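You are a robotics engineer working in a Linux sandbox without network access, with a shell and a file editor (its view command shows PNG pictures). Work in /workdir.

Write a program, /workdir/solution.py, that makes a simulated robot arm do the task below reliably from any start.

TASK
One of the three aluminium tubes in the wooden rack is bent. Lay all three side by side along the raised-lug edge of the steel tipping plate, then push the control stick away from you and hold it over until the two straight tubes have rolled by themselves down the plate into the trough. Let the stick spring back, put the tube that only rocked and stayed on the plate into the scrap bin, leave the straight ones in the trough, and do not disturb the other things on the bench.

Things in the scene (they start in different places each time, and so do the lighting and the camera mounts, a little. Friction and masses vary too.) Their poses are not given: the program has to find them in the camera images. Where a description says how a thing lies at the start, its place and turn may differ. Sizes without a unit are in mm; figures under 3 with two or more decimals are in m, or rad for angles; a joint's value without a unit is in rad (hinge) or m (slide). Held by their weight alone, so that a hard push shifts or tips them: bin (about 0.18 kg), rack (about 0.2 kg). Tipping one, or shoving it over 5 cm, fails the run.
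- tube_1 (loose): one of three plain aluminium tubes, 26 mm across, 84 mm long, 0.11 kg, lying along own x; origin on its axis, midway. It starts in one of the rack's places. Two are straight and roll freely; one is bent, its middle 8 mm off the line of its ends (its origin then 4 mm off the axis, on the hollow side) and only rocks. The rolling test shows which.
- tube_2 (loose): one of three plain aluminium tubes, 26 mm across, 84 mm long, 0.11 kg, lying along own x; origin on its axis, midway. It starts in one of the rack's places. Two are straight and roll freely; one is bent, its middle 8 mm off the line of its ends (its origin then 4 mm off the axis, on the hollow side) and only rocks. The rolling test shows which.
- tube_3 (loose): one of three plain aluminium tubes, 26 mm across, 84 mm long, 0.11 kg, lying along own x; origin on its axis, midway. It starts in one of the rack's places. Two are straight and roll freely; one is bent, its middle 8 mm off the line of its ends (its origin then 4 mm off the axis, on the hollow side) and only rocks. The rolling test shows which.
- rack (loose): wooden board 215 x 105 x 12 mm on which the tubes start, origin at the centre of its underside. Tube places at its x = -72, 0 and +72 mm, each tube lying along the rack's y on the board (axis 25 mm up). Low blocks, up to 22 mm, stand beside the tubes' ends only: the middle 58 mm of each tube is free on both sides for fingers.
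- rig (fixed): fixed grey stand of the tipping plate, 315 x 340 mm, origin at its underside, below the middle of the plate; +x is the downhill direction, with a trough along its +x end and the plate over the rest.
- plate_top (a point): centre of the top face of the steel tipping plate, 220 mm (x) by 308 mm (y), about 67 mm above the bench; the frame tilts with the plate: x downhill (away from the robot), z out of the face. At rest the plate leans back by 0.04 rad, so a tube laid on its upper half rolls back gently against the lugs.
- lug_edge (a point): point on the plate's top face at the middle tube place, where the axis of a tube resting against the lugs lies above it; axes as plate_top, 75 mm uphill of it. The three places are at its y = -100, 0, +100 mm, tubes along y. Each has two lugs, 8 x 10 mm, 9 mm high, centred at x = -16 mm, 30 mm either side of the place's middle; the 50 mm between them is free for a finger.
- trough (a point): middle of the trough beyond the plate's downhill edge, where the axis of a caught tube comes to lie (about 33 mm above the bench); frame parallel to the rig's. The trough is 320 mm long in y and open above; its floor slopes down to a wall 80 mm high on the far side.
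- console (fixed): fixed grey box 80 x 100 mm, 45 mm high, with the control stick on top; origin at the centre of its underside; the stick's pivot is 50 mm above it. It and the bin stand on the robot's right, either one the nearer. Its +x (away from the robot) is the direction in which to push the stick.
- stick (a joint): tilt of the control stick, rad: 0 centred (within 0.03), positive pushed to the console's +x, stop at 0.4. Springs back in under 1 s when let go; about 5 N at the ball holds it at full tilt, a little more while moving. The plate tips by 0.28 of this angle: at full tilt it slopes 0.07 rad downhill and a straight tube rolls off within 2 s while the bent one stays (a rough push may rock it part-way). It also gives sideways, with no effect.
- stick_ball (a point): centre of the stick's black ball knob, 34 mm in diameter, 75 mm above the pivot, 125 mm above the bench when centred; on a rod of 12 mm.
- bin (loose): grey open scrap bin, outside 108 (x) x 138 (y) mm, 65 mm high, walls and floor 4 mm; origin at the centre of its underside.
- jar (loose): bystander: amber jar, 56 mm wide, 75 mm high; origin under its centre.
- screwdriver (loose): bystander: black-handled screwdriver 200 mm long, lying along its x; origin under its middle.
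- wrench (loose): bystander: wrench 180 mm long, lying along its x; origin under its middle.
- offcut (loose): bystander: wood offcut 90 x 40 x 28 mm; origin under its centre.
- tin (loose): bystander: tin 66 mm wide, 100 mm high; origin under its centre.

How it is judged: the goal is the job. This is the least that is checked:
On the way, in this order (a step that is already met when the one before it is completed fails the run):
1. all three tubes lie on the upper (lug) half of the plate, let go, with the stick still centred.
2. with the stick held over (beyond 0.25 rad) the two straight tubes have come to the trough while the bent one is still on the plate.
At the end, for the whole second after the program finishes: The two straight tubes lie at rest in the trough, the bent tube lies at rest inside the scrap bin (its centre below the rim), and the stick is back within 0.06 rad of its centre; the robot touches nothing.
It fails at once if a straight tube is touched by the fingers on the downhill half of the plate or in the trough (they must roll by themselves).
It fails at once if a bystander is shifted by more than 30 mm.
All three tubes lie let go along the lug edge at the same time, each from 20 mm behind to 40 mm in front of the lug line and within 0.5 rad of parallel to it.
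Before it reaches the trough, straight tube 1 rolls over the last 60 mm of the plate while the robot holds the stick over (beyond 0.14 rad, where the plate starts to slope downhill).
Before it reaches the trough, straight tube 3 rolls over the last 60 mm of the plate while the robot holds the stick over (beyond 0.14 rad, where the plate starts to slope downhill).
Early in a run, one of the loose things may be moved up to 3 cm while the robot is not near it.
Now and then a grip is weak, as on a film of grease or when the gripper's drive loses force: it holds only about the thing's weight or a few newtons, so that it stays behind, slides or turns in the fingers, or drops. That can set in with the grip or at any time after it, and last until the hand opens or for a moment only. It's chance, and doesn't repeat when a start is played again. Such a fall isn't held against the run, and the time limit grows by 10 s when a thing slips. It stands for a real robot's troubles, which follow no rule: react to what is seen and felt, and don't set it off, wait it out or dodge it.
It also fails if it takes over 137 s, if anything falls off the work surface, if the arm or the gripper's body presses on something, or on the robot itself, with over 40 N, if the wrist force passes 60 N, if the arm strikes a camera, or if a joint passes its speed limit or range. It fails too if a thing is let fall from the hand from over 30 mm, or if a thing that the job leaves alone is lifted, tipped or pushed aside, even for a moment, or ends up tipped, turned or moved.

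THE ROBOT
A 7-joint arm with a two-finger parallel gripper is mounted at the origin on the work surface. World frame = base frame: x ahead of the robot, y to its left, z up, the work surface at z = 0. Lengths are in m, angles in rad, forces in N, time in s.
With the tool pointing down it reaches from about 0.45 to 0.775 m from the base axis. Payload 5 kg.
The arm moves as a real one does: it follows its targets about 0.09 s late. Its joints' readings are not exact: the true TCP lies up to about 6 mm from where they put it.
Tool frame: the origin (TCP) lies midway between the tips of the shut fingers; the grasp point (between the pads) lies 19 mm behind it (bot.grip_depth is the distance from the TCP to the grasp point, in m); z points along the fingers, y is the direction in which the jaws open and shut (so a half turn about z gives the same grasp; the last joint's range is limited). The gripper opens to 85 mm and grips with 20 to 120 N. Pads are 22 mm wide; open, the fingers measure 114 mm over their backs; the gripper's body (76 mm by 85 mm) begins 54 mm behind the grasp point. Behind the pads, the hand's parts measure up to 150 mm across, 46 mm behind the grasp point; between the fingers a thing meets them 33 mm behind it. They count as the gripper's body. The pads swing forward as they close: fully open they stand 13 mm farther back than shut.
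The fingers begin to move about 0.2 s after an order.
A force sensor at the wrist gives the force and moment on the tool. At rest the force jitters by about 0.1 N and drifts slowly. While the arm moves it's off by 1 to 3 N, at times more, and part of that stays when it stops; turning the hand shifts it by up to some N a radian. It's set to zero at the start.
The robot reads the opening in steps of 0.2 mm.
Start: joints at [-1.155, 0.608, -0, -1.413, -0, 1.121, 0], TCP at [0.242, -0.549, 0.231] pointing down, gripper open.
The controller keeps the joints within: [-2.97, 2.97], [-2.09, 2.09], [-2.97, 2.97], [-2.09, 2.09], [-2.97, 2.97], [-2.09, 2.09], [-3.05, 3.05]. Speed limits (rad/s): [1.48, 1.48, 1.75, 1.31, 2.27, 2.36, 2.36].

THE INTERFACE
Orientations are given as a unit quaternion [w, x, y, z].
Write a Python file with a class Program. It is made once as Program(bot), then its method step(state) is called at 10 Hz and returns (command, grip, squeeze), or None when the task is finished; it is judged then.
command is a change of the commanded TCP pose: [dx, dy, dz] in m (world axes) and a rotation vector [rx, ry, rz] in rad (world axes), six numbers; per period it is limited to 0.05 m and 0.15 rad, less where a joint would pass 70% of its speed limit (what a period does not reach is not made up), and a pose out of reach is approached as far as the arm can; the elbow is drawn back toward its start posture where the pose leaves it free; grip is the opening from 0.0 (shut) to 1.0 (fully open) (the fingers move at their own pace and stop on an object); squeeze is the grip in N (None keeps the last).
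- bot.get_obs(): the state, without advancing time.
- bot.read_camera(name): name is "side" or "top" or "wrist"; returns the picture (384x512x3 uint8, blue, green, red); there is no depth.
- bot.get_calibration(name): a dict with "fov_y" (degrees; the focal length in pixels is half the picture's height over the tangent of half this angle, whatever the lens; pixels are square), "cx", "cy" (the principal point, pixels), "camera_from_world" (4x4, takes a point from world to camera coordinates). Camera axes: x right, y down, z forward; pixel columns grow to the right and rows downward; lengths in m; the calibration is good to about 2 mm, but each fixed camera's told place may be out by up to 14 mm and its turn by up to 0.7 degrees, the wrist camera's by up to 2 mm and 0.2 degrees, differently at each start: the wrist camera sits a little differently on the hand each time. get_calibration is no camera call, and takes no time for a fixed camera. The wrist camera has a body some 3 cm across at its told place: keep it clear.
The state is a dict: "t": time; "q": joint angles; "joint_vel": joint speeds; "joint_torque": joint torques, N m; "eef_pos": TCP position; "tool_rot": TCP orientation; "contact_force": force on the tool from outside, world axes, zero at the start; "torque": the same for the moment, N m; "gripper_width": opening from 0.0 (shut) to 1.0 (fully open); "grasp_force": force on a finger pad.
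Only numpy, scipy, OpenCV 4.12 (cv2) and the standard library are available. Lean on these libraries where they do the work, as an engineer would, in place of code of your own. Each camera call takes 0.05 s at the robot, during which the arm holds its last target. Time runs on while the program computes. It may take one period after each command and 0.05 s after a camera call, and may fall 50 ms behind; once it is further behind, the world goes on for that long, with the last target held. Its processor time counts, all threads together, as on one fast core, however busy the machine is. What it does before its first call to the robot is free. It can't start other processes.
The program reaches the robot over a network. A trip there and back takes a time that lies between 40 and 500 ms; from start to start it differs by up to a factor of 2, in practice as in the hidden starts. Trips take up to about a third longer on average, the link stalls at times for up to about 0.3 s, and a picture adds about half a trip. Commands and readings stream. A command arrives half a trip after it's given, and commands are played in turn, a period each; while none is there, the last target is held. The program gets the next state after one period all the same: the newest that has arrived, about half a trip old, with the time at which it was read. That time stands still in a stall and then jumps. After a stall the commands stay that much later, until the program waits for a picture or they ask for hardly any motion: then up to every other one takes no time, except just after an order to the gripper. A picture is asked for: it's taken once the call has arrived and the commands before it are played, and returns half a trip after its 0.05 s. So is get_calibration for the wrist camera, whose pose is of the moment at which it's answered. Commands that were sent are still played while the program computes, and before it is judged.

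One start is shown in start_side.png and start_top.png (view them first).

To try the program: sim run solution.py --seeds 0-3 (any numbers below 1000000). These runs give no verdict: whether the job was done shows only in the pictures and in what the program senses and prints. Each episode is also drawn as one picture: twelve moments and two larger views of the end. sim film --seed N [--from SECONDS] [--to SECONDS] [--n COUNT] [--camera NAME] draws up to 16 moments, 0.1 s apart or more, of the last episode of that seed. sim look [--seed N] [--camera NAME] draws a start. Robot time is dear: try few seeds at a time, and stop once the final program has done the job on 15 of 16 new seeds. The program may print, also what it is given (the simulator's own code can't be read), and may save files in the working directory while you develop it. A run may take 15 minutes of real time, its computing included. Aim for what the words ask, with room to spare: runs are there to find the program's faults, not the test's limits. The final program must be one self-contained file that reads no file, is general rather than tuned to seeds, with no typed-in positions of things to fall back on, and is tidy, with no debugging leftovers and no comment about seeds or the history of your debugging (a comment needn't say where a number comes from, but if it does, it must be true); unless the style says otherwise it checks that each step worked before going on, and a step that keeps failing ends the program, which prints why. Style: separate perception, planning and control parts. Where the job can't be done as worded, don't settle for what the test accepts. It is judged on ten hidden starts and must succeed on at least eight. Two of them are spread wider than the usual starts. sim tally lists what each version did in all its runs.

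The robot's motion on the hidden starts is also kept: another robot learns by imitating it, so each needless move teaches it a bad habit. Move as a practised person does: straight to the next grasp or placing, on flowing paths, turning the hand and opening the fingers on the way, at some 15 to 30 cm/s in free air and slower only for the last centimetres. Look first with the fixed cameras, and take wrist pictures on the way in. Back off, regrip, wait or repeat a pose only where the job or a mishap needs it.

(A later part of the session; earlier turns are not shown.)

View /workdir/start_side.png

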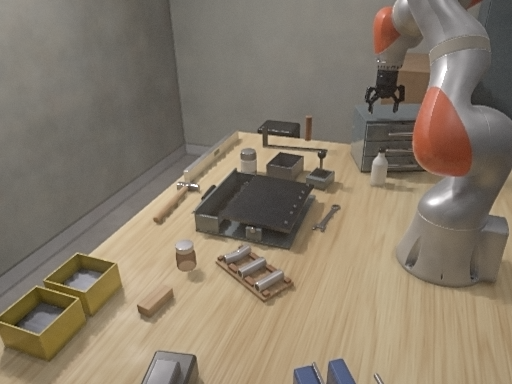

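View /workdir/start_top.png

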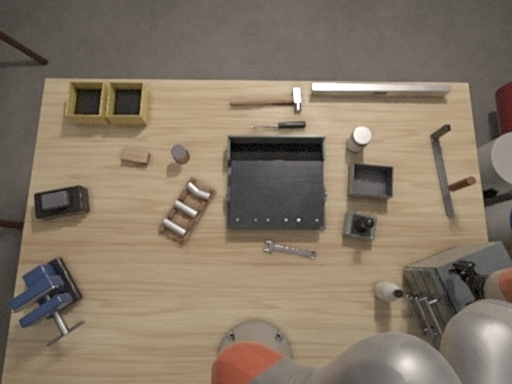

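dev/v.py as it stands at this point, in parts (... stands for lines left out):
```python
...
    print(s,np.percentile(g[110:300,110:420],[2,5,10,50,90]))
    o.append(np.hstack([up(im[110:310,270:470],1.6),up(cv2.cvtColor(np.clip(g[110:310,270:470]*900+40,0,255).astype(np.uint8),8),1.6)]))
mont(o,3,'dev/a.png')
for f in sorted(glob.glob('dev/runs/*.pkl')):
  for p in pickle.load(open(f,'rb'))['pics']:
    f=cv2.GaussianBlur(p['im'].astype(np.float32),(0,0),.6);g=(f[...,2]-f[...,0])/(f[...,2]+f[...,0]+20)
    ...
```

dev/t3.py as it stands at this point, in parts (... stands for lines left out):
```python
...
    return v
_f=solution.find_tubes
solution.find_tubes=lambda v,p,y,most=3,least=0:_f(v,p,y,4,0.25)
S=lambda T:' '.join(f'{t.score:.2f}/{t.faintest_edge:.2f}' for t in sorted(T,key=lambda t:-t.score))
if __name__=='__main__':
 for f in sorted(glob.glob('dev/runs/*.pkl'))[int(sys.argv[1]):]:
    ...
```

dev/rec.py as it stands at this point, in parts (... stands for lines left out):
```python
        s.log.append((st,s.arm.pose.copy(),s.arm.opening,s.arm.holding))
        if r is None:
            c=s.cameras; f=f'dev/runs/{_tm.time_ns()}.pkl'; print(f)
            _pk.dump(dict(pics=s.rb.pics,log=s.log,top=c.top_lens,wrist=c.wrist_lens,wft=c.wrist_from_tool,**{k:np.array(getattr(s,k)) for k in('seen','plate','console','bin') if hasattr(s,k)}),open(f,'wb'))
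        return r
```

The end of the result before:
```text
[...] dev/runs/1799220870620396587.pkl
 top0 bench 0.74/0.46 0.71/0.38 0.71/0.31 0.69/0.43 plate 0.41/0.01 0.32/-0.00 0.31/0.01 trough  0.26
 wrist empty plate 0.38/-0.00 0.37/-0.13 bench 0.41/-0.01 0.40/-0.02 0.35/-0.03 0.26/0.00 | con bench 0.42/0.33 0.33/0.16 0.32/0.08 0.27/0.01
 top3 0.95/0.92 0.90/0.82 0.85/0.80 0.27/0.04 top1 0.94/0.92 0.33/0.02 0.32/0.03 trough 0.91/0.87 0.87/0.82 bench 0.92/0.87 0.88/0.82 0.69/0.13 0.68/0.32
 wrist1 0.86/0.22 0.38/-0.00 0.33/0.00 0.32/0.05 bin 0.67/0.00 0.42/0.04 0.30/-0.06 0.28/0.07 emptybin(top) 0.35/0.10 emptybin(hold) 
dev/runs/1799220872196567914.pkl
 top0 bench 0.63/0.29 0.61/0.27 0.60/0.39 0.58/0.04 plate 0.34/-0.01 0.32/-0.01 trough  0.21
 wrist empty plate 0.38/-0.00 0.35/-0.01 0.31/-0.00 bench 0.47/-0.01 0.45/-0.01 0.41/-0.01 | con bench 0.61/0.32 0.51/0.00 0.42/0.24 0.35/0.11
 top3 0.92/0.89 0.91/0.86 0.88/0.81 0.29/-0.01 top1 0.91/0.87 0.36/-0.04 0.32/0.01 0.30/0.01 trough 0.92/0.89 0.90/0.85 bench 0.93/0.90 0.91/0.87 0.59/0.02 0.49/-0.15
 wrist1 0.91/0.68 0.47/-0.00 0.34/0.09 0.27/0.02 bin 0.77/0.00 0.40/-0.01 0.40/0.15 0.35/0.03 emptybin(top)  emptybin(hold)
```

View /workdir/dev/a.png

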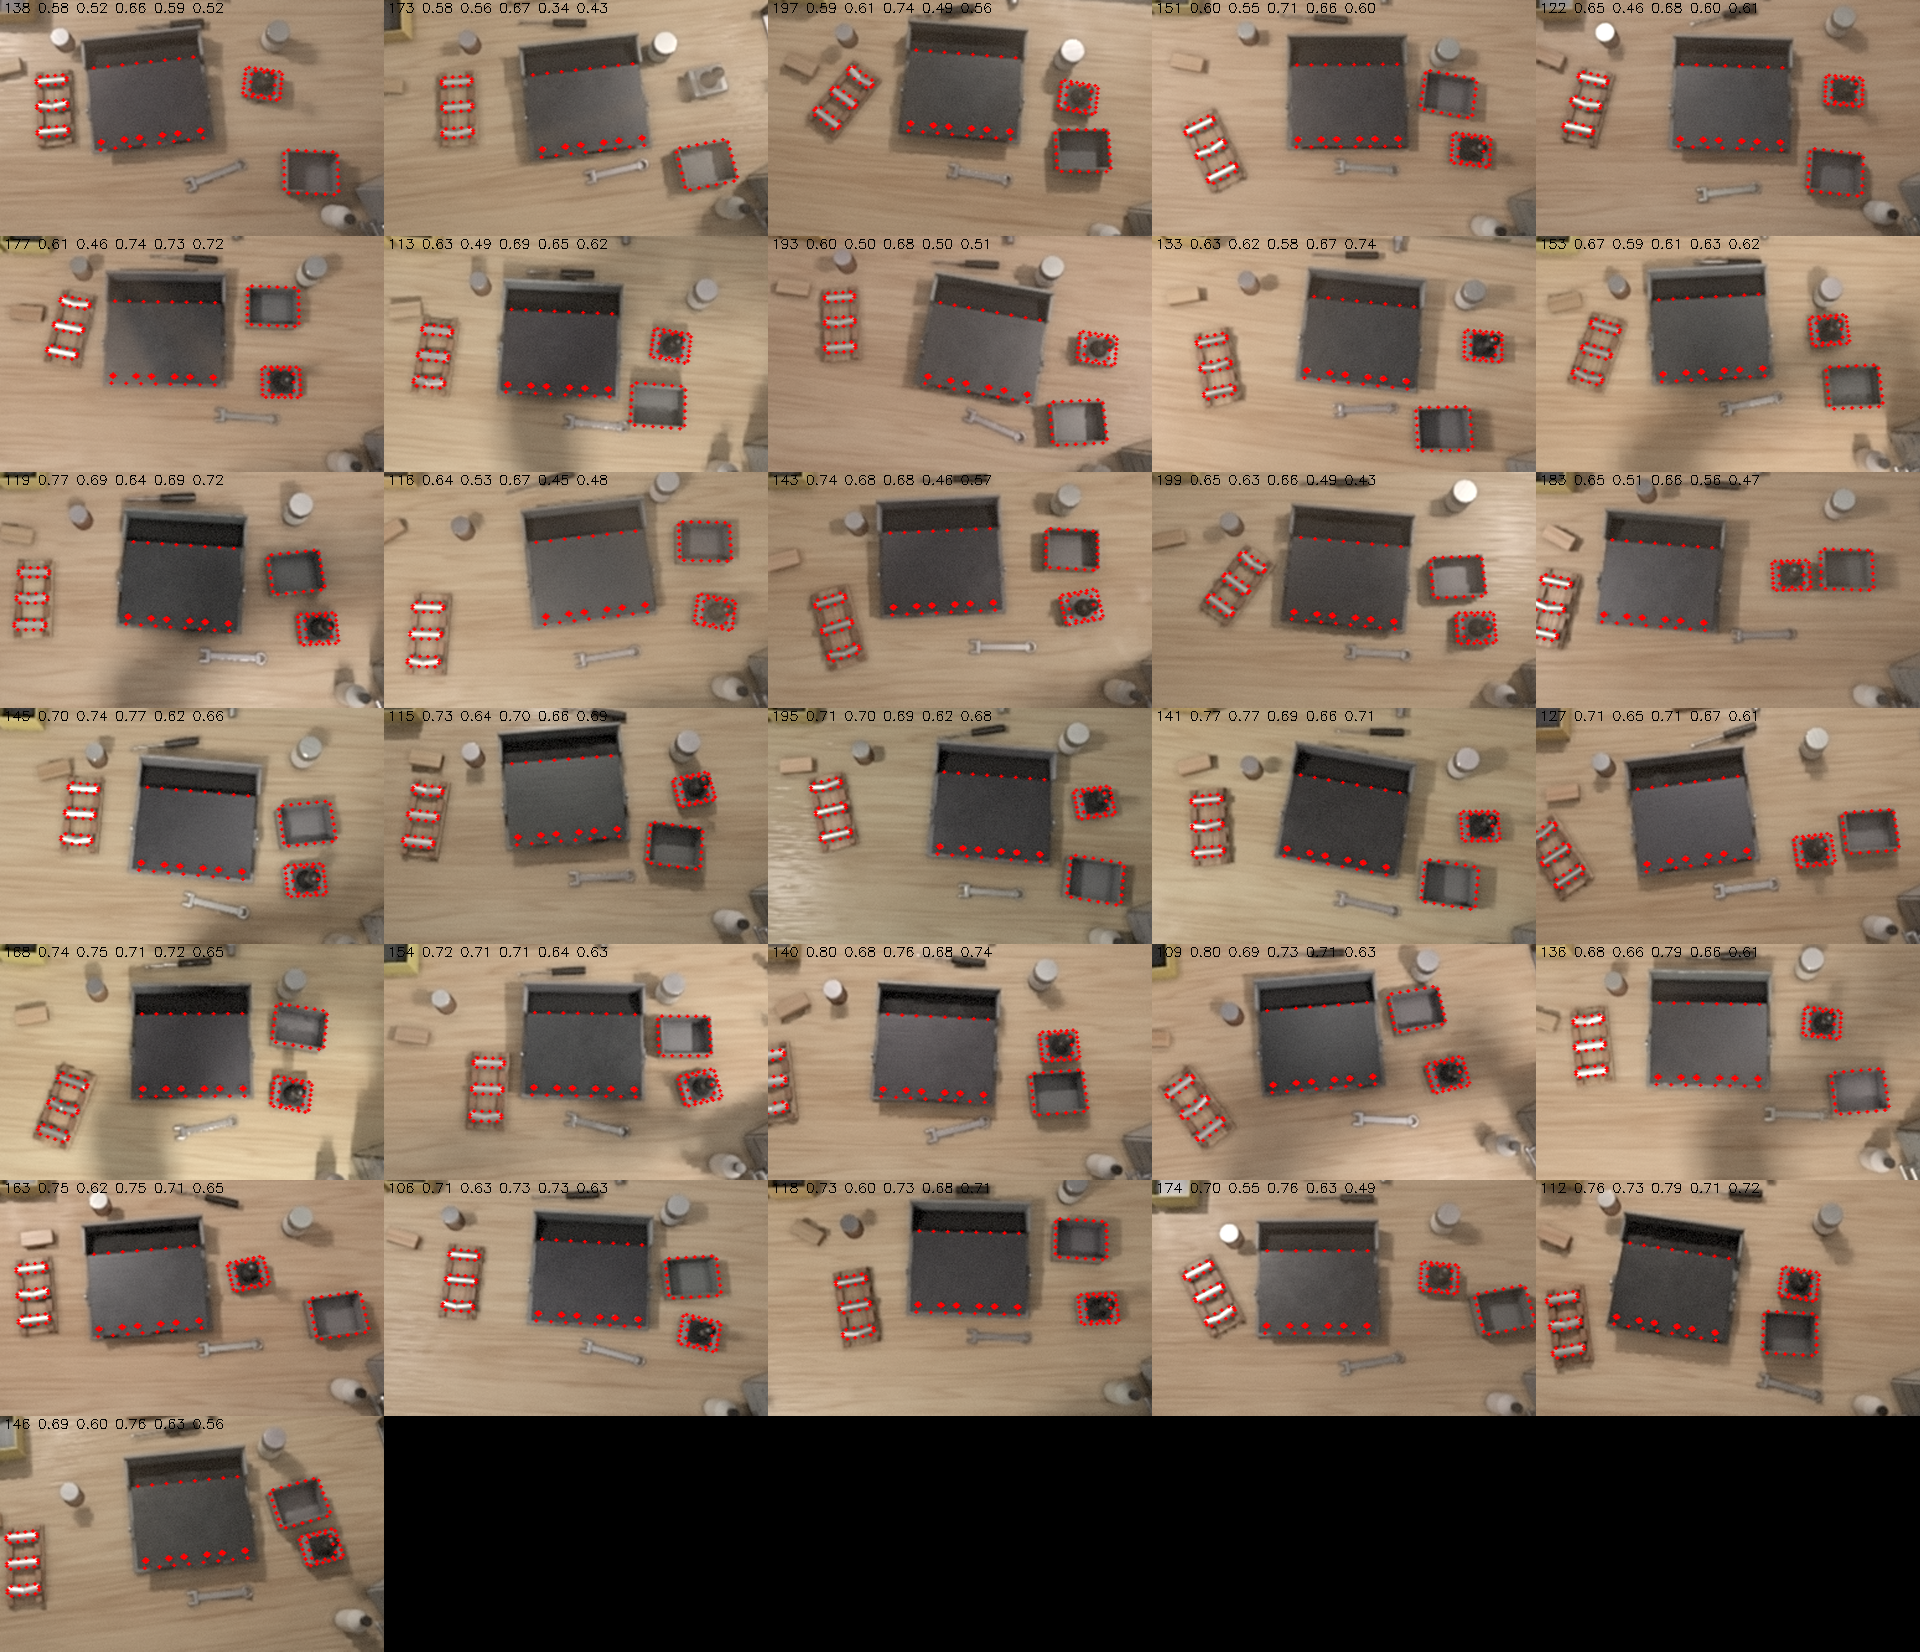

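```bash
cd /workdir; python3 - <<'E'
s=open('solution.py').read()
a=s.index('    right = unlike_bench');b=s.index("    return Layout(plate")
s=s[:a]+'''    right = bench[(bench[:, 1] < plate[1]) & (np.linalg.norm(bench[:, :2] - plate[:2], axis=1) < 0.58)]
    scrap_bin = find("bin", bin_outline((0.008,)), unlike_bench(view, right, BIN_SIZE[2]), ladder(0.75, 0.15), 0.25)
    from_bin = np.linalg.norm(right[:, :2] - scrap_bin[:2], axis=1)
    console = find("console", console_outline((0.007,)), right[(from_bin > 0.08) & (from_bin < 0.35)],
                   ladder(0.6, 0.2), 0.2)
'''+s[b:]
open('solution.py','w').write(s)
E
OMP_NUM_THREADS=1 python3 dev/t4.py
cat > dev/t5.py <<'E'
from t3 import *
out=[]
for f in sorted(glob.glob('dev/runs/*.pkl')):
    d=pickle.load(open(f,'rb'));P=d['pics'];sp=d['seen'][0]
    for i in (5,7):
        v=view(d,P[i]);pl=sp if i==7 else d['plate'];o=P[i]['im'].copy()
        for t in tubes_on_bench(v,pl)+tubes_on_plate(v,pl):
            if .45<t.score<.8:
                draw(o,v,tube_outline(0,(.001,),4),t.pose,1);cv2.putText(o,f'{t.score:.2f}/{t.faintest_edge:.2f}',tuple(v.project(t.pose[:3])[0].astype(int).tolist()),0,.4,(0,255,0))
        out.append(o)
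mont(out,4,'dev/b.png')
E
python3 dev/t5.py
```

View /workdir/dev/b.png

```text
[ 0.5812  0.4611  0.5807  0.4258  0.2751  0.4843 -0.1315 -0.214   0.3975  0.1943 -0.6732  0.3525 -0.4496 -0.2729  0.3015 -0.4674 -0.2235]
[ 0.8167  0.7717  0.8153  0.7405  0.7652  0.5741  0.1381  0.1011  0.609   0.4686  0.6322  0.6053 -0.2022  0.2107  0.6533 -0.2042  0.2426]
[ 0.7115  0.6424  0.7272  0.6472  0.6657  0.5253 -0.0293 -0.034   0.5013  0.3422  0.0356  0.5046 -0.3402 -0.019   0.4695 -0.3507 -0.0351]
```

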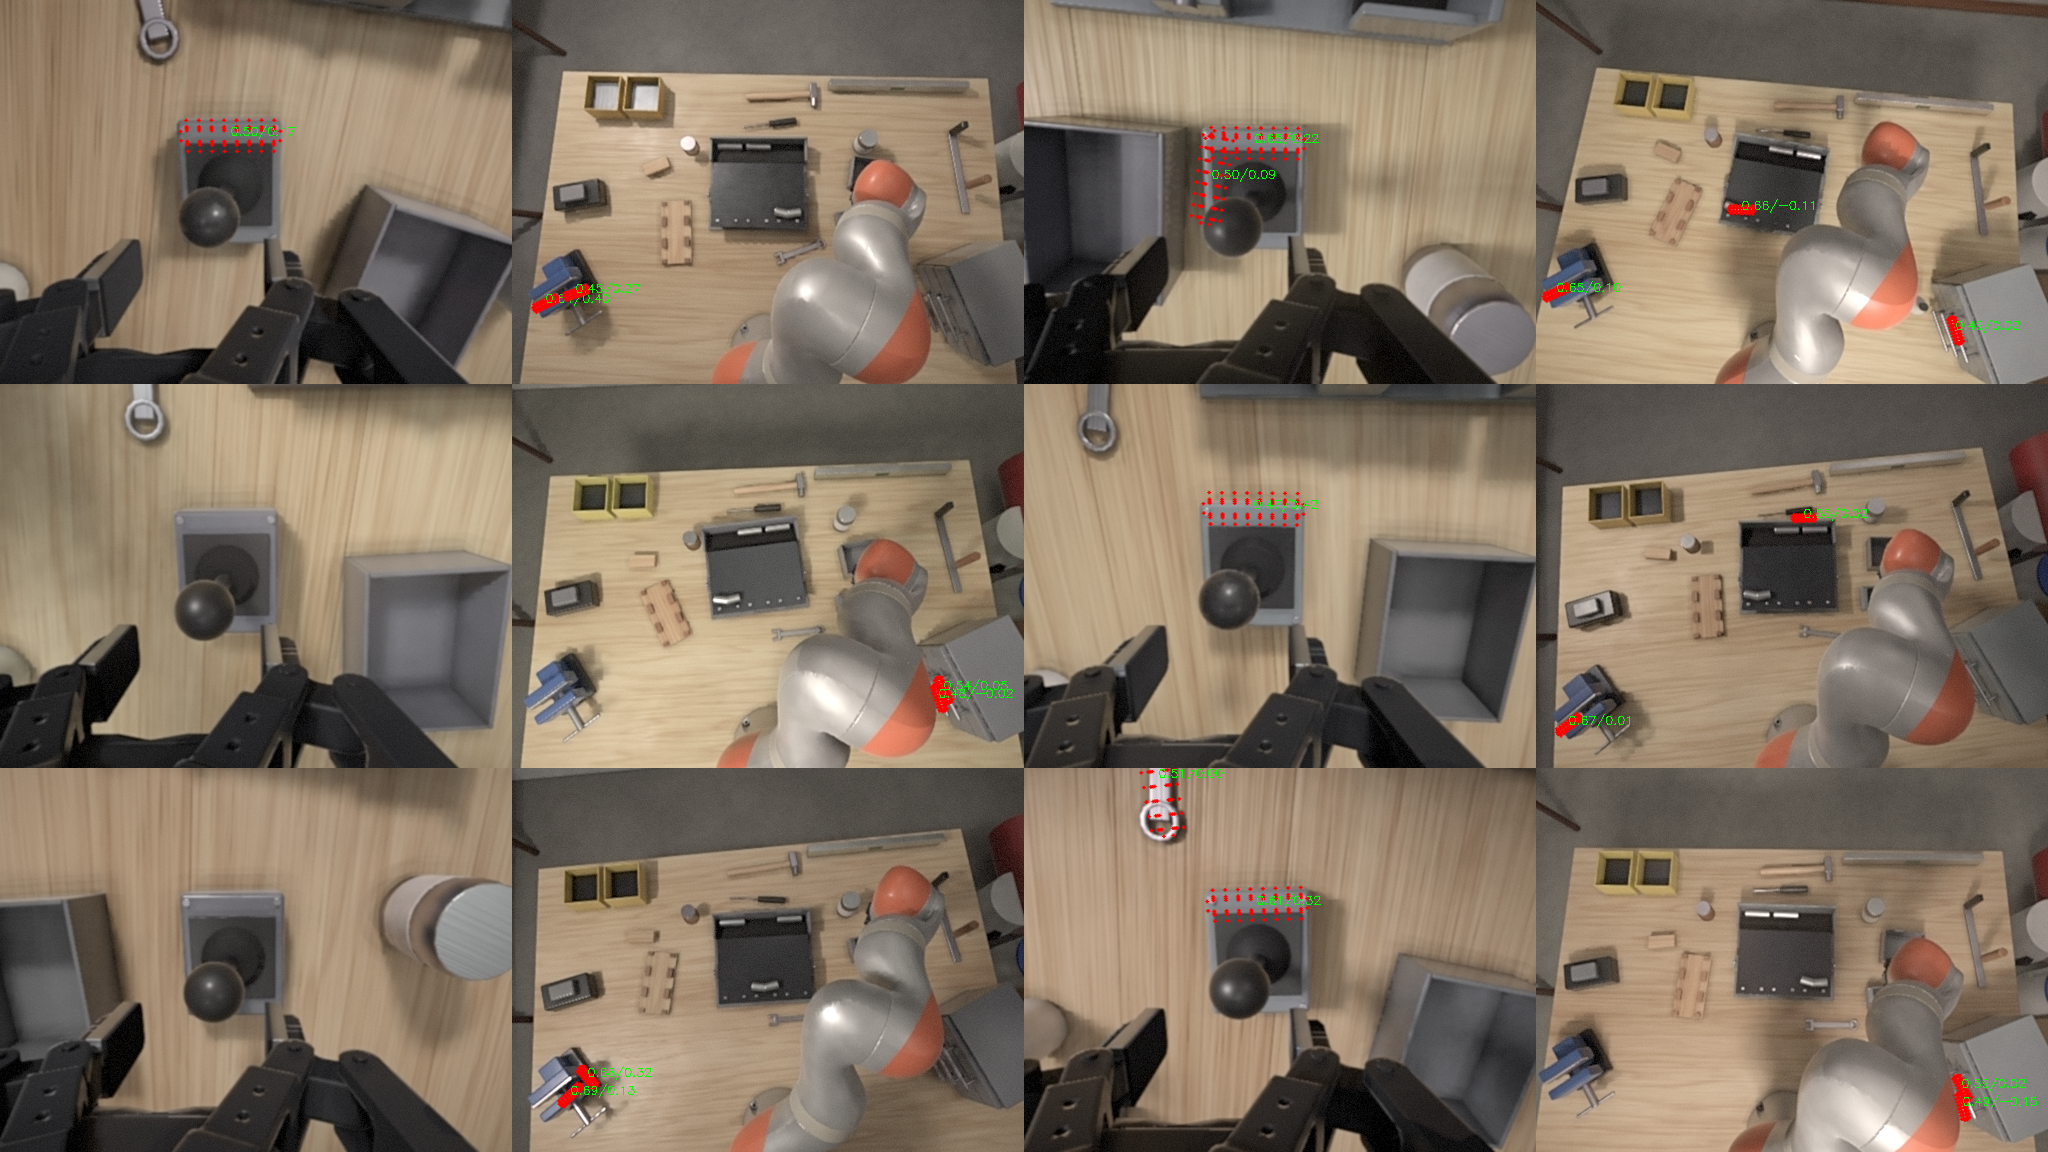

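```bash
cd /workdir; python3 - <<'E'
s=open('solution.py').read()
def rep(a,b):
    global s
    assert s.count(a)==1,(s.count(a),a)
    s=s.replace(a,b)
def between(a,b,new):
    global s
    i=s.index(a);j=s.index(b,i);s=s[:i]+new+s[j:]
rep("RACK_SIZE, RACK_PLACES, RACK_AXIS_Z = (0.215, 0.105), (-0.072, 0.0, 0.072), 0.025","RACK_SIZE, RACK_PLACES, RACK_AXIS_Z = (0.215, 0.105, 0.012), (-0.072, 0.0, 0.072), 0.025\nRACK_FREE_WIDTH, RACK_BLOCK_Z = 0.058, 0.022")
rep('''    """The x and y of a world point in the pose's frame."""
    return (point[:2] - pose[:2]) @ turn(pose[3])
''','''    """The x and y of world points in the pose's frame."""
    return (point[..., :2] - pose[:2]) @ turn(pose[3])


def within(pose, size, point, margin=0.0):
    """Whether world points lie over a rectangle centred on the pose."""
    return np.all(np.abs(local(pose, point)) < np.array(size[:2]) / 2 + margin, axis=-1)


def over_rig(plate, point, margin=0.0):
    return within(offset(plate, x=np.mean(RIG_X)), (np.ptp(RIG_X), RIG_WIDTH), point, margin)


def on_plate(plate, x, y, z):
    """A pose at (x, y) on the resting plate, z above its face."""
    return offset(plate, x, y, z + PLATE_LEAN * x)
''')
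rep("RIG_X, RIG_HALF_WIDTH, RIG_WALL_Z = (-0.117, 0.198), 0.170","RIG_X, RIG_WIDTH, RIG_WALL_Z = (-0.117, 0.198), 0.340")
rep("RIG_X, RIG_HALF_WIDTH, (0.006","RIG_X, RIG_WIDTH / 2, (0.006")
between("def over_rig(plate, points","def find_layout","")
between('def on_plate(plate, x, y, z):\n    """A pose at (x, y) on the resting plate, z above its face."""\n    return offset(plate, x, y, z + PLATE_LEAN * x)\n\n\ndef tubes_on','def tubes_on_plate','')
between("def within(pose, size, point, margin=0.0):\n    return","def resting","")
rep("return np.linalg.norm(a[:2] - b[:2])","return np.linalg.norm(a[..., :2] - b[:2], axis=-1)")
rep("np.linalg.norm(bench[:, :2] - plate[:2], axis=1) < 0.58","distance(bench, plate) < WORK_AREA")
rep("np.linalg.norm(right[:, :2] - scrap_bin[:2], axis=1)","distance(right, scrap_bin)")
rep("REACH = (0.33, 0.79)","REACH = (0.33, 0.79)\nWORK_AREA = 0.58                # what matters to the job lies within this distance of the plate")
rep("PLATE_LEAN * ((points[:, :2] - plate[:2]) @ turn(plate[3]))[:, 0]","PLATE_LEAN * local(plate, points)[:, 0]")
between("            corners = np.array(list(itertools","    def hide_arm",'''            self.hide(np.array(list(itertools.product(*box))) @ frame[:3, :3].T + frame[:3, 3])

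    def hide_box(self, pose, size):
        self.hide([offset(pose, x * size[0], y * size[1], z * size[2])[:3]
                   for x, y, z in itertools.product((-0.5, 0.5), (-0.5, 0.5), (0, 1))])

''')
rep("    def hide_hand(",'''    def hide(self, corners):
        """Blank a convex body."""
        hull = cv2.convexHull(np.rint(self.project(corners)[0]).astype(np.int32))
        cv2.fillConvexPoly(self.features, hull, (0, 0, 0))

    def hide_hand(''')
between("    tubes = []\n    while","def tubes_on_plate",'''    tubes = []
    while len(tubes) < most and scores.max() > 0.7 * least:
        guess = poses[scores.argmax()]
        tube = fit_tube(view, guess)
        scores[within(guess, TUBE_CLAIM, poses)] = 0
        if tube.score > least:
            tubes = sorted(tubes + [tube], key=lambda t: -t.score)
            tubes = [t for i, t in enumerate(tubes) if not any(within(u.pose, TUBE_CLAIM, t.pose) for u in tubes[:i])]
    return tubes


''')
rep("TUBE_BEND = 0.013, 0.084, 0.008","TUBE_BEND = 0.013, 0.084, 0.008\nTUBE_CLAIM = (0.040, 0.140)     # two tubes cannot have their middles within this rectangle")
between("def tubes_in_bin","class Cameras",'''def tubes_in_bin(view, scrap_bin, least):
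    middle = offset(scrap_bin, z=BIN_WALL + TUBE_RADIUS)
    return find_tubes(view, spots(middle, (0.036, 0.05), 0.006), ladder(1.5, 0.2), 1, least)


def tubes_on_bench(view, layout):
    """Tubes on the bench or in the rack. Blanks the console, whose rim resembles one."""
    view.hide_box(layout.console, CONSOLE_SIZE)
    points = workspace(layout.rack[2] - TUBE_RADIUS / 2, 0.007)
    points = points[~over_rig(layout.plate, points, -0.005) & (distance(points, layout.plate) < WORK_AREA)]
    return [tube for tube in find_tubes(view, points, ladder(1.5, 0.2), 6, 0.45) if tube.faintest_edge > 0.1]


''')
rep("OPENING, BIN_OPENING = 0.052, 0.036","OPENING, BIN_OPENING = 0.048, 0.036")
rep("0.118, 0.17, 0.19, 0.24","0.118, 0.17, 0.19, 0.22")
rep("CARRY_Z, OVER_STICK_Z, SURVEY_Z, SEARCH_Z = 0.118,","CARRY_Z, OVER_BIN_Z, OVER_STICK_Z, SURVEY_Z, SEARCH_Z = 0.118, 0.14,")
rep("LUG_GAP = 0.001, 0.010","LUG_GAP = 0.001, 0.011")
rep("TWIST_LIMIT = 2.85","TWIST_LIMIT = 2.95              # of the last joint")
rep("HELD_WIDTH = (0.021","HELD_WIDTH = (0.023")
between("def facing(","def place_of",'''def facing(pose, yaw=0.0):
    """The same grasp, turned by half turns toward a yaw and into the range of the last joint."""
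    yaw += fold(pose[3] - yaw)
    twist = np.arctan2(pose[1], pose[0]) - yaw - np.pi / 2
    if abs(twist) > TWIST_LIMIT:
        yaw += np.pi * np.sign(twist)
    return np.r_[pose[:3], yaw]


def travel_height(start, goal, layout, least):
    """The height for a crossing, raised if it passes the stick."""
    return max(least, OVER_STICK_Z) if distance(np.linspace(start, goal, 30), layout.console).min() < 0.11 else least


def obstacles(layout, tube, others):
    """Boxes (pose at the top, size) that the hand must stay above when it grasps the tube."""
    plate, rack = layout.plate, offset(layout.rack, z=-RACK_AXIS_Z)
    blocks = (RACK_SIZE[1] - RACK_FREE_WIDTH) / 2
    boxes = [(offset(other, z=TUBE_RADIUS), (2 * TUBE_RADIUS, TUBE_LENGTH)) for other in others]
    boxes += [(on_plate(plate, *lug, LUG_SIZE[2]), LUG_SIZE) for lug in LUGS]
    boxes += [(offset(rack, y=s * (RACK_SIZE[1] - blocks) / 2, z=RACK_BLOCK_Z), (RACK_SIZE[0], blocks)) for s in (-1, 1)]
    boxes += [(offset(pose, z=size[2]), size)
              for pose, size in ((rack, RACK_SIZE), (layout.console, CONSOLE_SIZE), (layout.bin, BIN_SIZE))]
    boxes.append((offset(layout.console, z=PIVOT_Z + STICK_LENGTH + BALL_RADIUS), [2 * BALL_RADIUS] * 2))
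    if not within(plate, PLATE_SIZE, tube):
        boxes.append((offset(plate, x=np.mean(RIG_X), z=RIG_WALL_Z - PLATE_Z), (np.ptp(RIG_X), RIG_WIDTH)))
    return boxes


def plan_grasp(tube, boxes):
    """The grasp nearest the tube's middle, slid along it or raised where something is in the way.
    Returns the hand's pose and how far it is from the middle."""
    def underside(x, y, z):
        half = np.array(list(itertools.product(np.linspace(*x, 8), np.linspace(-y, y, 7), [z])))
        return np.r_[half, half * (-1, 1, 1)]

    hand = np.r_[underside((TUBE_RADIUS + 0.002, OPENING / 2 + FINGER_THICKNESS), PAD_WIDTH / 2, 0.0),
                 underside((0, OPENING / 2 + 0.033), 0.02, 0.04), underside((0, 0.043), 0.038, 0.07)]
    options = []
    for shift in ladder(0.028, 0.002):
        grasp = offset(tube, y=shift, z=-TIP_BELOW_AXIS)
        points = hand[:, :2] @ turn(grasp[3]).T + grasp[:2]
        rise = max(np.max(top[2] + TIP_CLEARANCE - hand[within(top, size, points, 0.004), 2] - grasp[2], initial=0)
                   for top, size in boxes)
        options.append((20 * rise + abs(shift), rise, shift))
    _, rise, shift = min(options)
    if rise > TUBE_RADIUS + TIP_BELOW_AXIS:
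        raise GiveUp("a tube lies where the fingers have no room")
    return offset(tube, y=shift, z=rise - TIP_BELOW_AXIS), shift


''')
rep("OPENING, BIN_OPENING","TIP_CLEARANCE = 0.004\nOPENING, BIN_OPENING")
between("def resting(","def around_ball",'''def resting(tube, layout):
    """The tube's pose with the height that its support gives it."""
    if within(layout.plate, PLATE_SIZE, tube):
        return at_height(tube, on_plate(layout.plate, *local(layout.plate, tube), TUBE_RADIUS)[2])
    if within(layout.rack, RACK_SIZE, tube):
        return at_height(tube, layout.rack[2])
    return at_height(tube, layout.rack[2] - RACK_SIZE[2])


def updated(believed, found):
    """The believed poses, each replaced by a find that lies close to it."""
    poses, unmatched = list(believed), list(range(len(believed)))
    for new in found:
        nearest = min(unmatched, key=lambda i: distance(believed[i], new), default=None)
        if nearest is not None and distance(believed[nearest], new) < 0.05:
            poses[nearest] = new
            unmatched.remove(nearest)
    return poses


''')
rep('''            yield from self.hold(10)
''','''            for _ in range(20):
                if self.width < HELD_WIDTH[1]:
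                    yield from self.hold(1)
''')
s=s[:s.index("class Program:")]+'''class Program:
    """The job: picks the next step from what is known, runs it, and deals with mishaps."""

    def __init__(self, bot):
        self.bot = bot
        self.cameras = Cameras(bot)
        self.arm = Arm(bot.get_obs())
        self.seen = None            # the layout as the top camera has it
        self.layout = None          # the layout as the hand finds it
        self.tubes = []             # the poses of the tubes that are still to be handled or tested
        self.lost = None            # where a missing tube was last
        self.grasp_shift = 0.0      # how far from its middle the held tube is grasped
        self.rack_checked = self.tested = False
        self.script = self.run()

    def step(self, state):
        self.arm.state = state
        return next(self.script, None)

    def next_step(self):
        if self.layout is None:
            return self.survey
        if self.lost is not None:
            return self.search
        if self.arm.holding:
            return self.scrap if self.tested else self.lay
        if self.to_fetch():
            return self.fetch
        return None if self.tested else self.roll_test

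    def run(self):
        failures = Counter()
        try:
            while action := self.next_step():
                try:
                    yield from action()
                except StepFailed as failure:
                    print(f"{self.arm.state['t']:.1f} s, {action.__name__}: {failure}.")
                    failures[action.__name__] += 1
                    if failures[action.__name__] >= ATTEMPTS:
                        raise GiveUp(f"the step '{action.__name__}' keeps failing") from failure
                    if isinstance(failure, Dropped):
                        self.lost = failure.where
                        self.tubes = self.tubes[:-1] if failure.late else self.tubes
            print("Done: two tubes rolled into the trough and the bent one is in the bin.")
        except GiveUp as reason:
            print(f"Giving up: {reason}.")

    def to_fetch(self):
        return [tube for tube in self.tubes if self.tested or place_of(self.layout.plate, tube) is None]

    def without(self, tube):
        return [other for other in self.tubes if other is not tube]

    def from_top(self, pose):
        return transferred(pose, self.seen.plate, self.layout.plate)

    def travel(self, goal, least, **profile):
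        yield from self.arm.go(goal, travel_height(self.arm.pose, goal, self.layout, least), **profile)

    def look(self):
        """A wrist picture, once the arm has caught up with its target."""
        yield from self.arm.hold(1)
        view = self.cameras.wrist(self.arm.holding)
        self.arm.resync(self.bot.get_obs())
        self.arm.check_tube()
        return view

    def look_from_above(self, pose, least):
        """Go to a point over the pose, as low as the way there allows, and take a wrist picture."""
        height = travel_height(self.arm.pose, pose, self.layout, least)
        yield from self.arm.go(at_height(pose, height), height)
        return (yield from self.look())

    def survey(self):
        """Find everything from above, then measure the plate on the way to the rack."""
        self.seen = seen = self.seen or find_layout(self.cameras.top())
        self.arm.opening = OPENING
        yield from self.arm.go(at_height(offset(seen.plate, x=LUG_LINE + 0.03), SURVEY_Z), SURVEY_Z)
        plate = find_plate((yield from self.look()), seen.plate, 0.036, (0.001, 0.002), free_height=True)
        self.layout = Layout(*(transferred(pose, seen.plate, plate) for pose in seen))
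        self.tubes = [offset(self.layout.rack, x=x) for x in RACK_PLACES]

    def fetch(self):
        """Grasp the next tube: one that lies wrongly on the plate first, else the nearest."""
        arm, plate = self.arm, self.layout.plate
        guess = min(self.to_fetch(), key=lambda t: (not within(plate, PLATE_SIZE, t), distance(t, arm.pose)))
        from_plate = within(plate, PLATE_SIZE, guess)
        arm.opening = OPENING
        view = yield from self.look_from_above(facing(guess), OVER_STICK_Z if from_plate else CARRY_Z)
        tube = self.sight_tube(view, guess)
        if from_plate and not self.tested and local(plate, tube)[0] > -TUBE_RADIUS:
            raise GiveUp("an untested tube lies on the downhill half of the plate, where it may not be touched")
        grasp, self.grasp_shift = plan_grasp(facing(tube, arm.pose[3]), obstacles(self.layout, tube, self.without(tube)))
        yield from arm.descend(grasp, 0.04, shut=True)
        yield from arm.grip()
        self.tubes = self.without(tube)

    def sight_tube(self, view, guess):
        """Measure the tube under the hand, and with it its neighbours and the rack, which may have been moved."""
        rack = self.layout.rack
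        points = spots(guess, (0.18 if within(rack, RACK_SIZE, guess) else 0.05, 0.05), 0.006)
        sighted = find_tubes(view, points, guess[3] + ladder(0.45, 0.15), least=0.45)
        found = sorted((tube.pose for tube in sighted), key=lambda t: distance(t, guess))
        if not found or distance(found[0], guess) >= 0.05:
            self.tubes, self.lost = self.without(guess), guess
            raise StepFailed("the tube is not where it was")
        if not self.rack_checked:
            across = local(rack, found[0])[0] - local(rack, guess)[0]
            along = local(rack, np.array(found))[:, 1].mean()
            self.layout, self.rack_checked = self.layout._replace(rack=offset(rack, across, along)), True
        tube = resting(found[0], self.layout)
        self.tubes = updated(self.without(guess), found[1:]) + [tube]
        return tube

    def lay(self):
        """Set the tube down just ahead of the lugs, in the farthest free place, so that it
        is not carried over the others."""
        plate = self.layout.plate
        taken = [place_of(plate, tube) for tube in self.tubes]
        place = max((y for y in PLATE_PLACES if y not in taken),
                    key=lambda y: distance(offset(plate, y=y), self.layout.rack))
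        tube = on_plate(plate, LUG_LINE + LUG_GAP, place, TUBE_RADIUS)
        goal = offset(tube, y=self.grasp_shift, z=SET_DOWN_GAP - TIP_BELOW_AXIS)
        yield from self.travel(goal, CARRY_Z, gentle_end=True)
        self.tubes.append(tube)
        yield from self.arm.release(OPENING)

    def roll_test(self):
        """Centre the stick, check the tubes, hold the stick over while they roll, and ease it back."""
        arm = self.arm
        view = yield from self.look_from_above(around_ball(self.layout.console, LOADED_TILT), OVER_STICK_Z)
        console = find_box(view, "console", console_outline, self.layout.console, 0.025)
        self.layout = self.layout._replace(console=console)
        clear = around_ball(console, LOADED_TILT)
        yield from arm.descend(clear, 0.04)
        try:
            yield from arm.move([arm.pose, pushing_ball(console, 0.0)], speed=0.04)
            self.check_laid()
            yield from arm.move([arm.pose, pushing_ball(console, STICK_TILT)], speed=0.035)
            self.tubes, self.tested = [(yield from self.watch_roll())], True
        except (StepFailed, GiveUp):
            yield from arm.move([arm.pose, clear, at_height(clear, OVER_STICK_Z)], speed=0.07, guarded=False)
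            raise
        yield from arm.move([arm.pose, around_ball(console, 0.0)], speed=0.07, guarded=False)

    def check_laid(self):
        """Every place that the top camera can see must hold a tube."""
        view, plate = self.cameras.top(), self.seen.plate
        filled = [place_of(plate, tube.pose) for tube in tubes_on_plate(view, plate, 0.4)]
        for tube in self.tubes:
            y = place_of(self.layout.plate, tube)
            if y not in filled and view.sees_tube(on_plate(plate, LUG_LINE, y, TUBE_RADIUS)):
                self.tubes, self.lost = self.without(tube), tube
                raise StepFailed("a tube does not lie in its place on the lug edge")

    def watch_roll(self):
        """Wait until two tubes are in the trough; returns the pose of the third."""
        arm, plate = self.arm, self.seen.plate
        yield from arm.hold(14)
        for _ in range(10):
            view = self.cameras.top()
            rolled, stayed = tubes_in_trough(view, plate), tubes_on_plate(view, plate)
            if len(rolled) == 3:
                raise GiveUp("all three tubes rolled into the trough")
            if len(rolled) == 2 and stayed:
                return resting(self.from_top(stayed[0].pose), self.layout)
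            if len(rolled) == 2:        # the arm hides the third: it is in the lane that none came down
                gone = np.array([self.from_top(tube.pose) for tube in rolled])
                return max(self.tubes, key=lambda t: np.abs(local(t, gone)[:, 1]).min())
            if len(stayed) > 1 and -arm.force[:2] @ turn(arm.pose[3])[:, 0] < STICK_STOP_FORCE:
                yield from arm.move([arm.pose, offset(arm.pose, x=0.0007)], speed=0.01)
            yield from arm.hold(3)
        raise GiveUp(f"{len(rolled)} of the tubes rolled into the trough instead of two")

    def scrap(self):
        """Lower the bent tube into the bin and check that it lies there."""
        arm, guess = self.arm, self.layout.bin
        view = yield from self.look_from_above(offset(facing(guess), y=-0.02), OVER_BIN_Z)
        scrap_bin = find_box(view, "bin", bin_outline, guess, 0.045)
        self.layout = self.layout._replace(bin=scrap_bin)
        goal = offset(facing(scrap_bin, arm.pose[3]), y=self.grasp_shift, z=BIN_RELEASE_Z)
        yield from arm.descend(goal, BIN_SIZE[2])
        yield from arm.release(BIN_OPENING)
        yield from arm.go(at_height(arm.pose, CARRY_Z), CARRY_Z)
        if not tubes_in_bin((yield from self.look()), scrap_bin, least=0.38):
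            self.lost = goal
            raise StepFailed("the tube is not to be seen in the bin")

    def search(self):
        """Find a lost tube: from above where it was last, else by the top camera with the arm aside."""
        arm = self.arm
        arm.opening = OPENING
        above = offset(np.r_[self.lost[:2], SEARCH_Z, self.layout.plate[3]], y=-0.06)
        yield from arm.go(above, OVER_STICK_Z)
        if not (yield from self.take_stock(by_top=False)):
            bearing = np.arctan2(self.lost[1], self.lost[0])
            aside = turn(bearing - np.copysign(0.9, bearing)) @ (0.5, 0)
            yield from arm.go(np.r_[aside, SEARCH_Z, arm.pose[3]], SEARCH_Z)
            if not (yield from self.take_stock(by_top=True)):
                raise StepFailed("the lost tube was not found")
        self.lost = None

    def take_stock(self, by_top):
        """Look until all tubes in play are accounted for and lie still; tells whether they are."""
        count, before = 1 if self.tested else 3, []
        layout = self.seen if by_top else self.layout
        for _ in range(12):
            if by_top:
                yield from self.arm.hold(1)
            view = self.cameras.top() if by_top else (yield from self.look())
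            sighted = sorted(tubes_on_plate(view, layout.plate) + tubes_on_bench(view, layout), key=lambda t: -t.score)
            found = [transferred(tube.pose, layout.plate, self.layout.plate) for tube in sighted]
            if self.tested and (any(within(self.layout.bin, BIN_SIZE, t) for t in found)
                                or not found and tubes_in_bin(view, layout.bin, least=0.48)):
                return True
            hidden = [old for old in self.tubes if all(distance(old, new) > 0.03 for new in found)
                      and not view.sees_tube(transferred(old, self.layout.plate, layout.plate))]
            tubes = found[:count - len(hidden)] + hidden
            if len(tubes) < count:
                return False
            if before and all(distance(np.array(before), new).min() < 0.003 for new in tubes):
                self.tubes = [resting(tube, self.layout) for tube in tubes]
                return True
            before = tubes
        return False
'''
rep("def place_of(",'''def transferred(pose, source, target):
    """The pose that lies to `target` as the given one lies to `source`."""
    return offset(target, *local(source, pose), *(pose - source)[2:])


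def place_of(''')
rep("def move(self, corners, shut=False, **profile):","def move(self, corners, shut=False, guarded=True, **profile):")
rep("if np.linalg.norm(self.force) > BUMP_FORCE and pose[2] <= self.pose[2]:","if guarded and np.linalg.norm(self.force) > BUMP_FORCE and pose[2] <= self.pose[2]:")
open('solution.py','w').write(s)
r=open('dev/rec.py').read()
r=r.replace("**{k:np.array(getattr(s,k)) for k in('seen','plate','console','bin') if hasattr(s,k)}","seen=np.array(s.seen),**(s.layout._asdict() if s.layout else {})")
open('dev/rec.py','w').write(r)
E
cat > dev/drop.py <<'E'

# inject slips: open the fingers briefly at set delays after chosen grips
_PLANS=[{1:0.0,3:1.15,6:1.3},{1:0.85,3:0.45,5:0.8},{2:1.5,4:1.7,5:1.7},{1:1.0,3:0.65,6:0.0}]
_step=Program.step
def _dstep(s,st):
    r=_step(s,st)
    if not hasattr(s,'n'):
        s.n=0;s.was=False;s.k=0
        s.plan=_PLANS[int(abs(s.cameras.top_from_world[0,3])*1e6)%len(_PLANS)] if _FORCE is None else _PLANS[_FORCE];print(s.plan)
    if s.arm.holding and not s.was: s.n+=1;s.k=0
    s.was=s.arm.holding;s.k+=1
    if r is not None and s.n in s.plan and s.arm.holding:
        a=round(s.plan[s.n]*10)+1
        if a<=s.k<a+(6 if a==1 else 2):
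            if s.k==a: print('inject at',s.arm.pose,st['t'])
            r=(r[0],0.36,r[2])
    return r
Program.step=_dstep
E
for k in 0 1 2 3; do (cat dev/drop.py; echo "_FORCE=$k") > dev/drop$k.py; done
dev/run.sh 7 dev/drop0.py; python3 dev/show.py -1
```

View /workdir/dev/a.png

```text
seed 7: ran (87.33 s, 2.14 s of it while the program computed)
  peaks (forces smoothed over 0.04 s; joint_speed as a share of its limit): {'wrist_N': 6.32, 'joint_speed': 0.61}
  printed:
    {1: 0.0, 3: 1.15, 6: 1.3}
    inject at [ 0.5101  0.3818  0.021  -0.1348] 9.0333
    10.5 s, lay: the tube slipped out of the fingers.
    inject at [ 0.5381  0.243   0.118  -0.1057] 26.9333
    28.0 s, lay: the tube slipped out of the fingers.
    inject at [ 0.4296 -0.2303  0.14   -0.027 ] 64.7833
    65.9 s, scrap: the tube slipped out of the fingers.
    75.4 s, fetch: the tube is not where it was.
    Giving up: a tube lies where the fingers have no room.
    dev/runs/1799221416419728853.pkl
seed 7 drawn, picture: /workdir/pics/film_16_7.png
1 run
```

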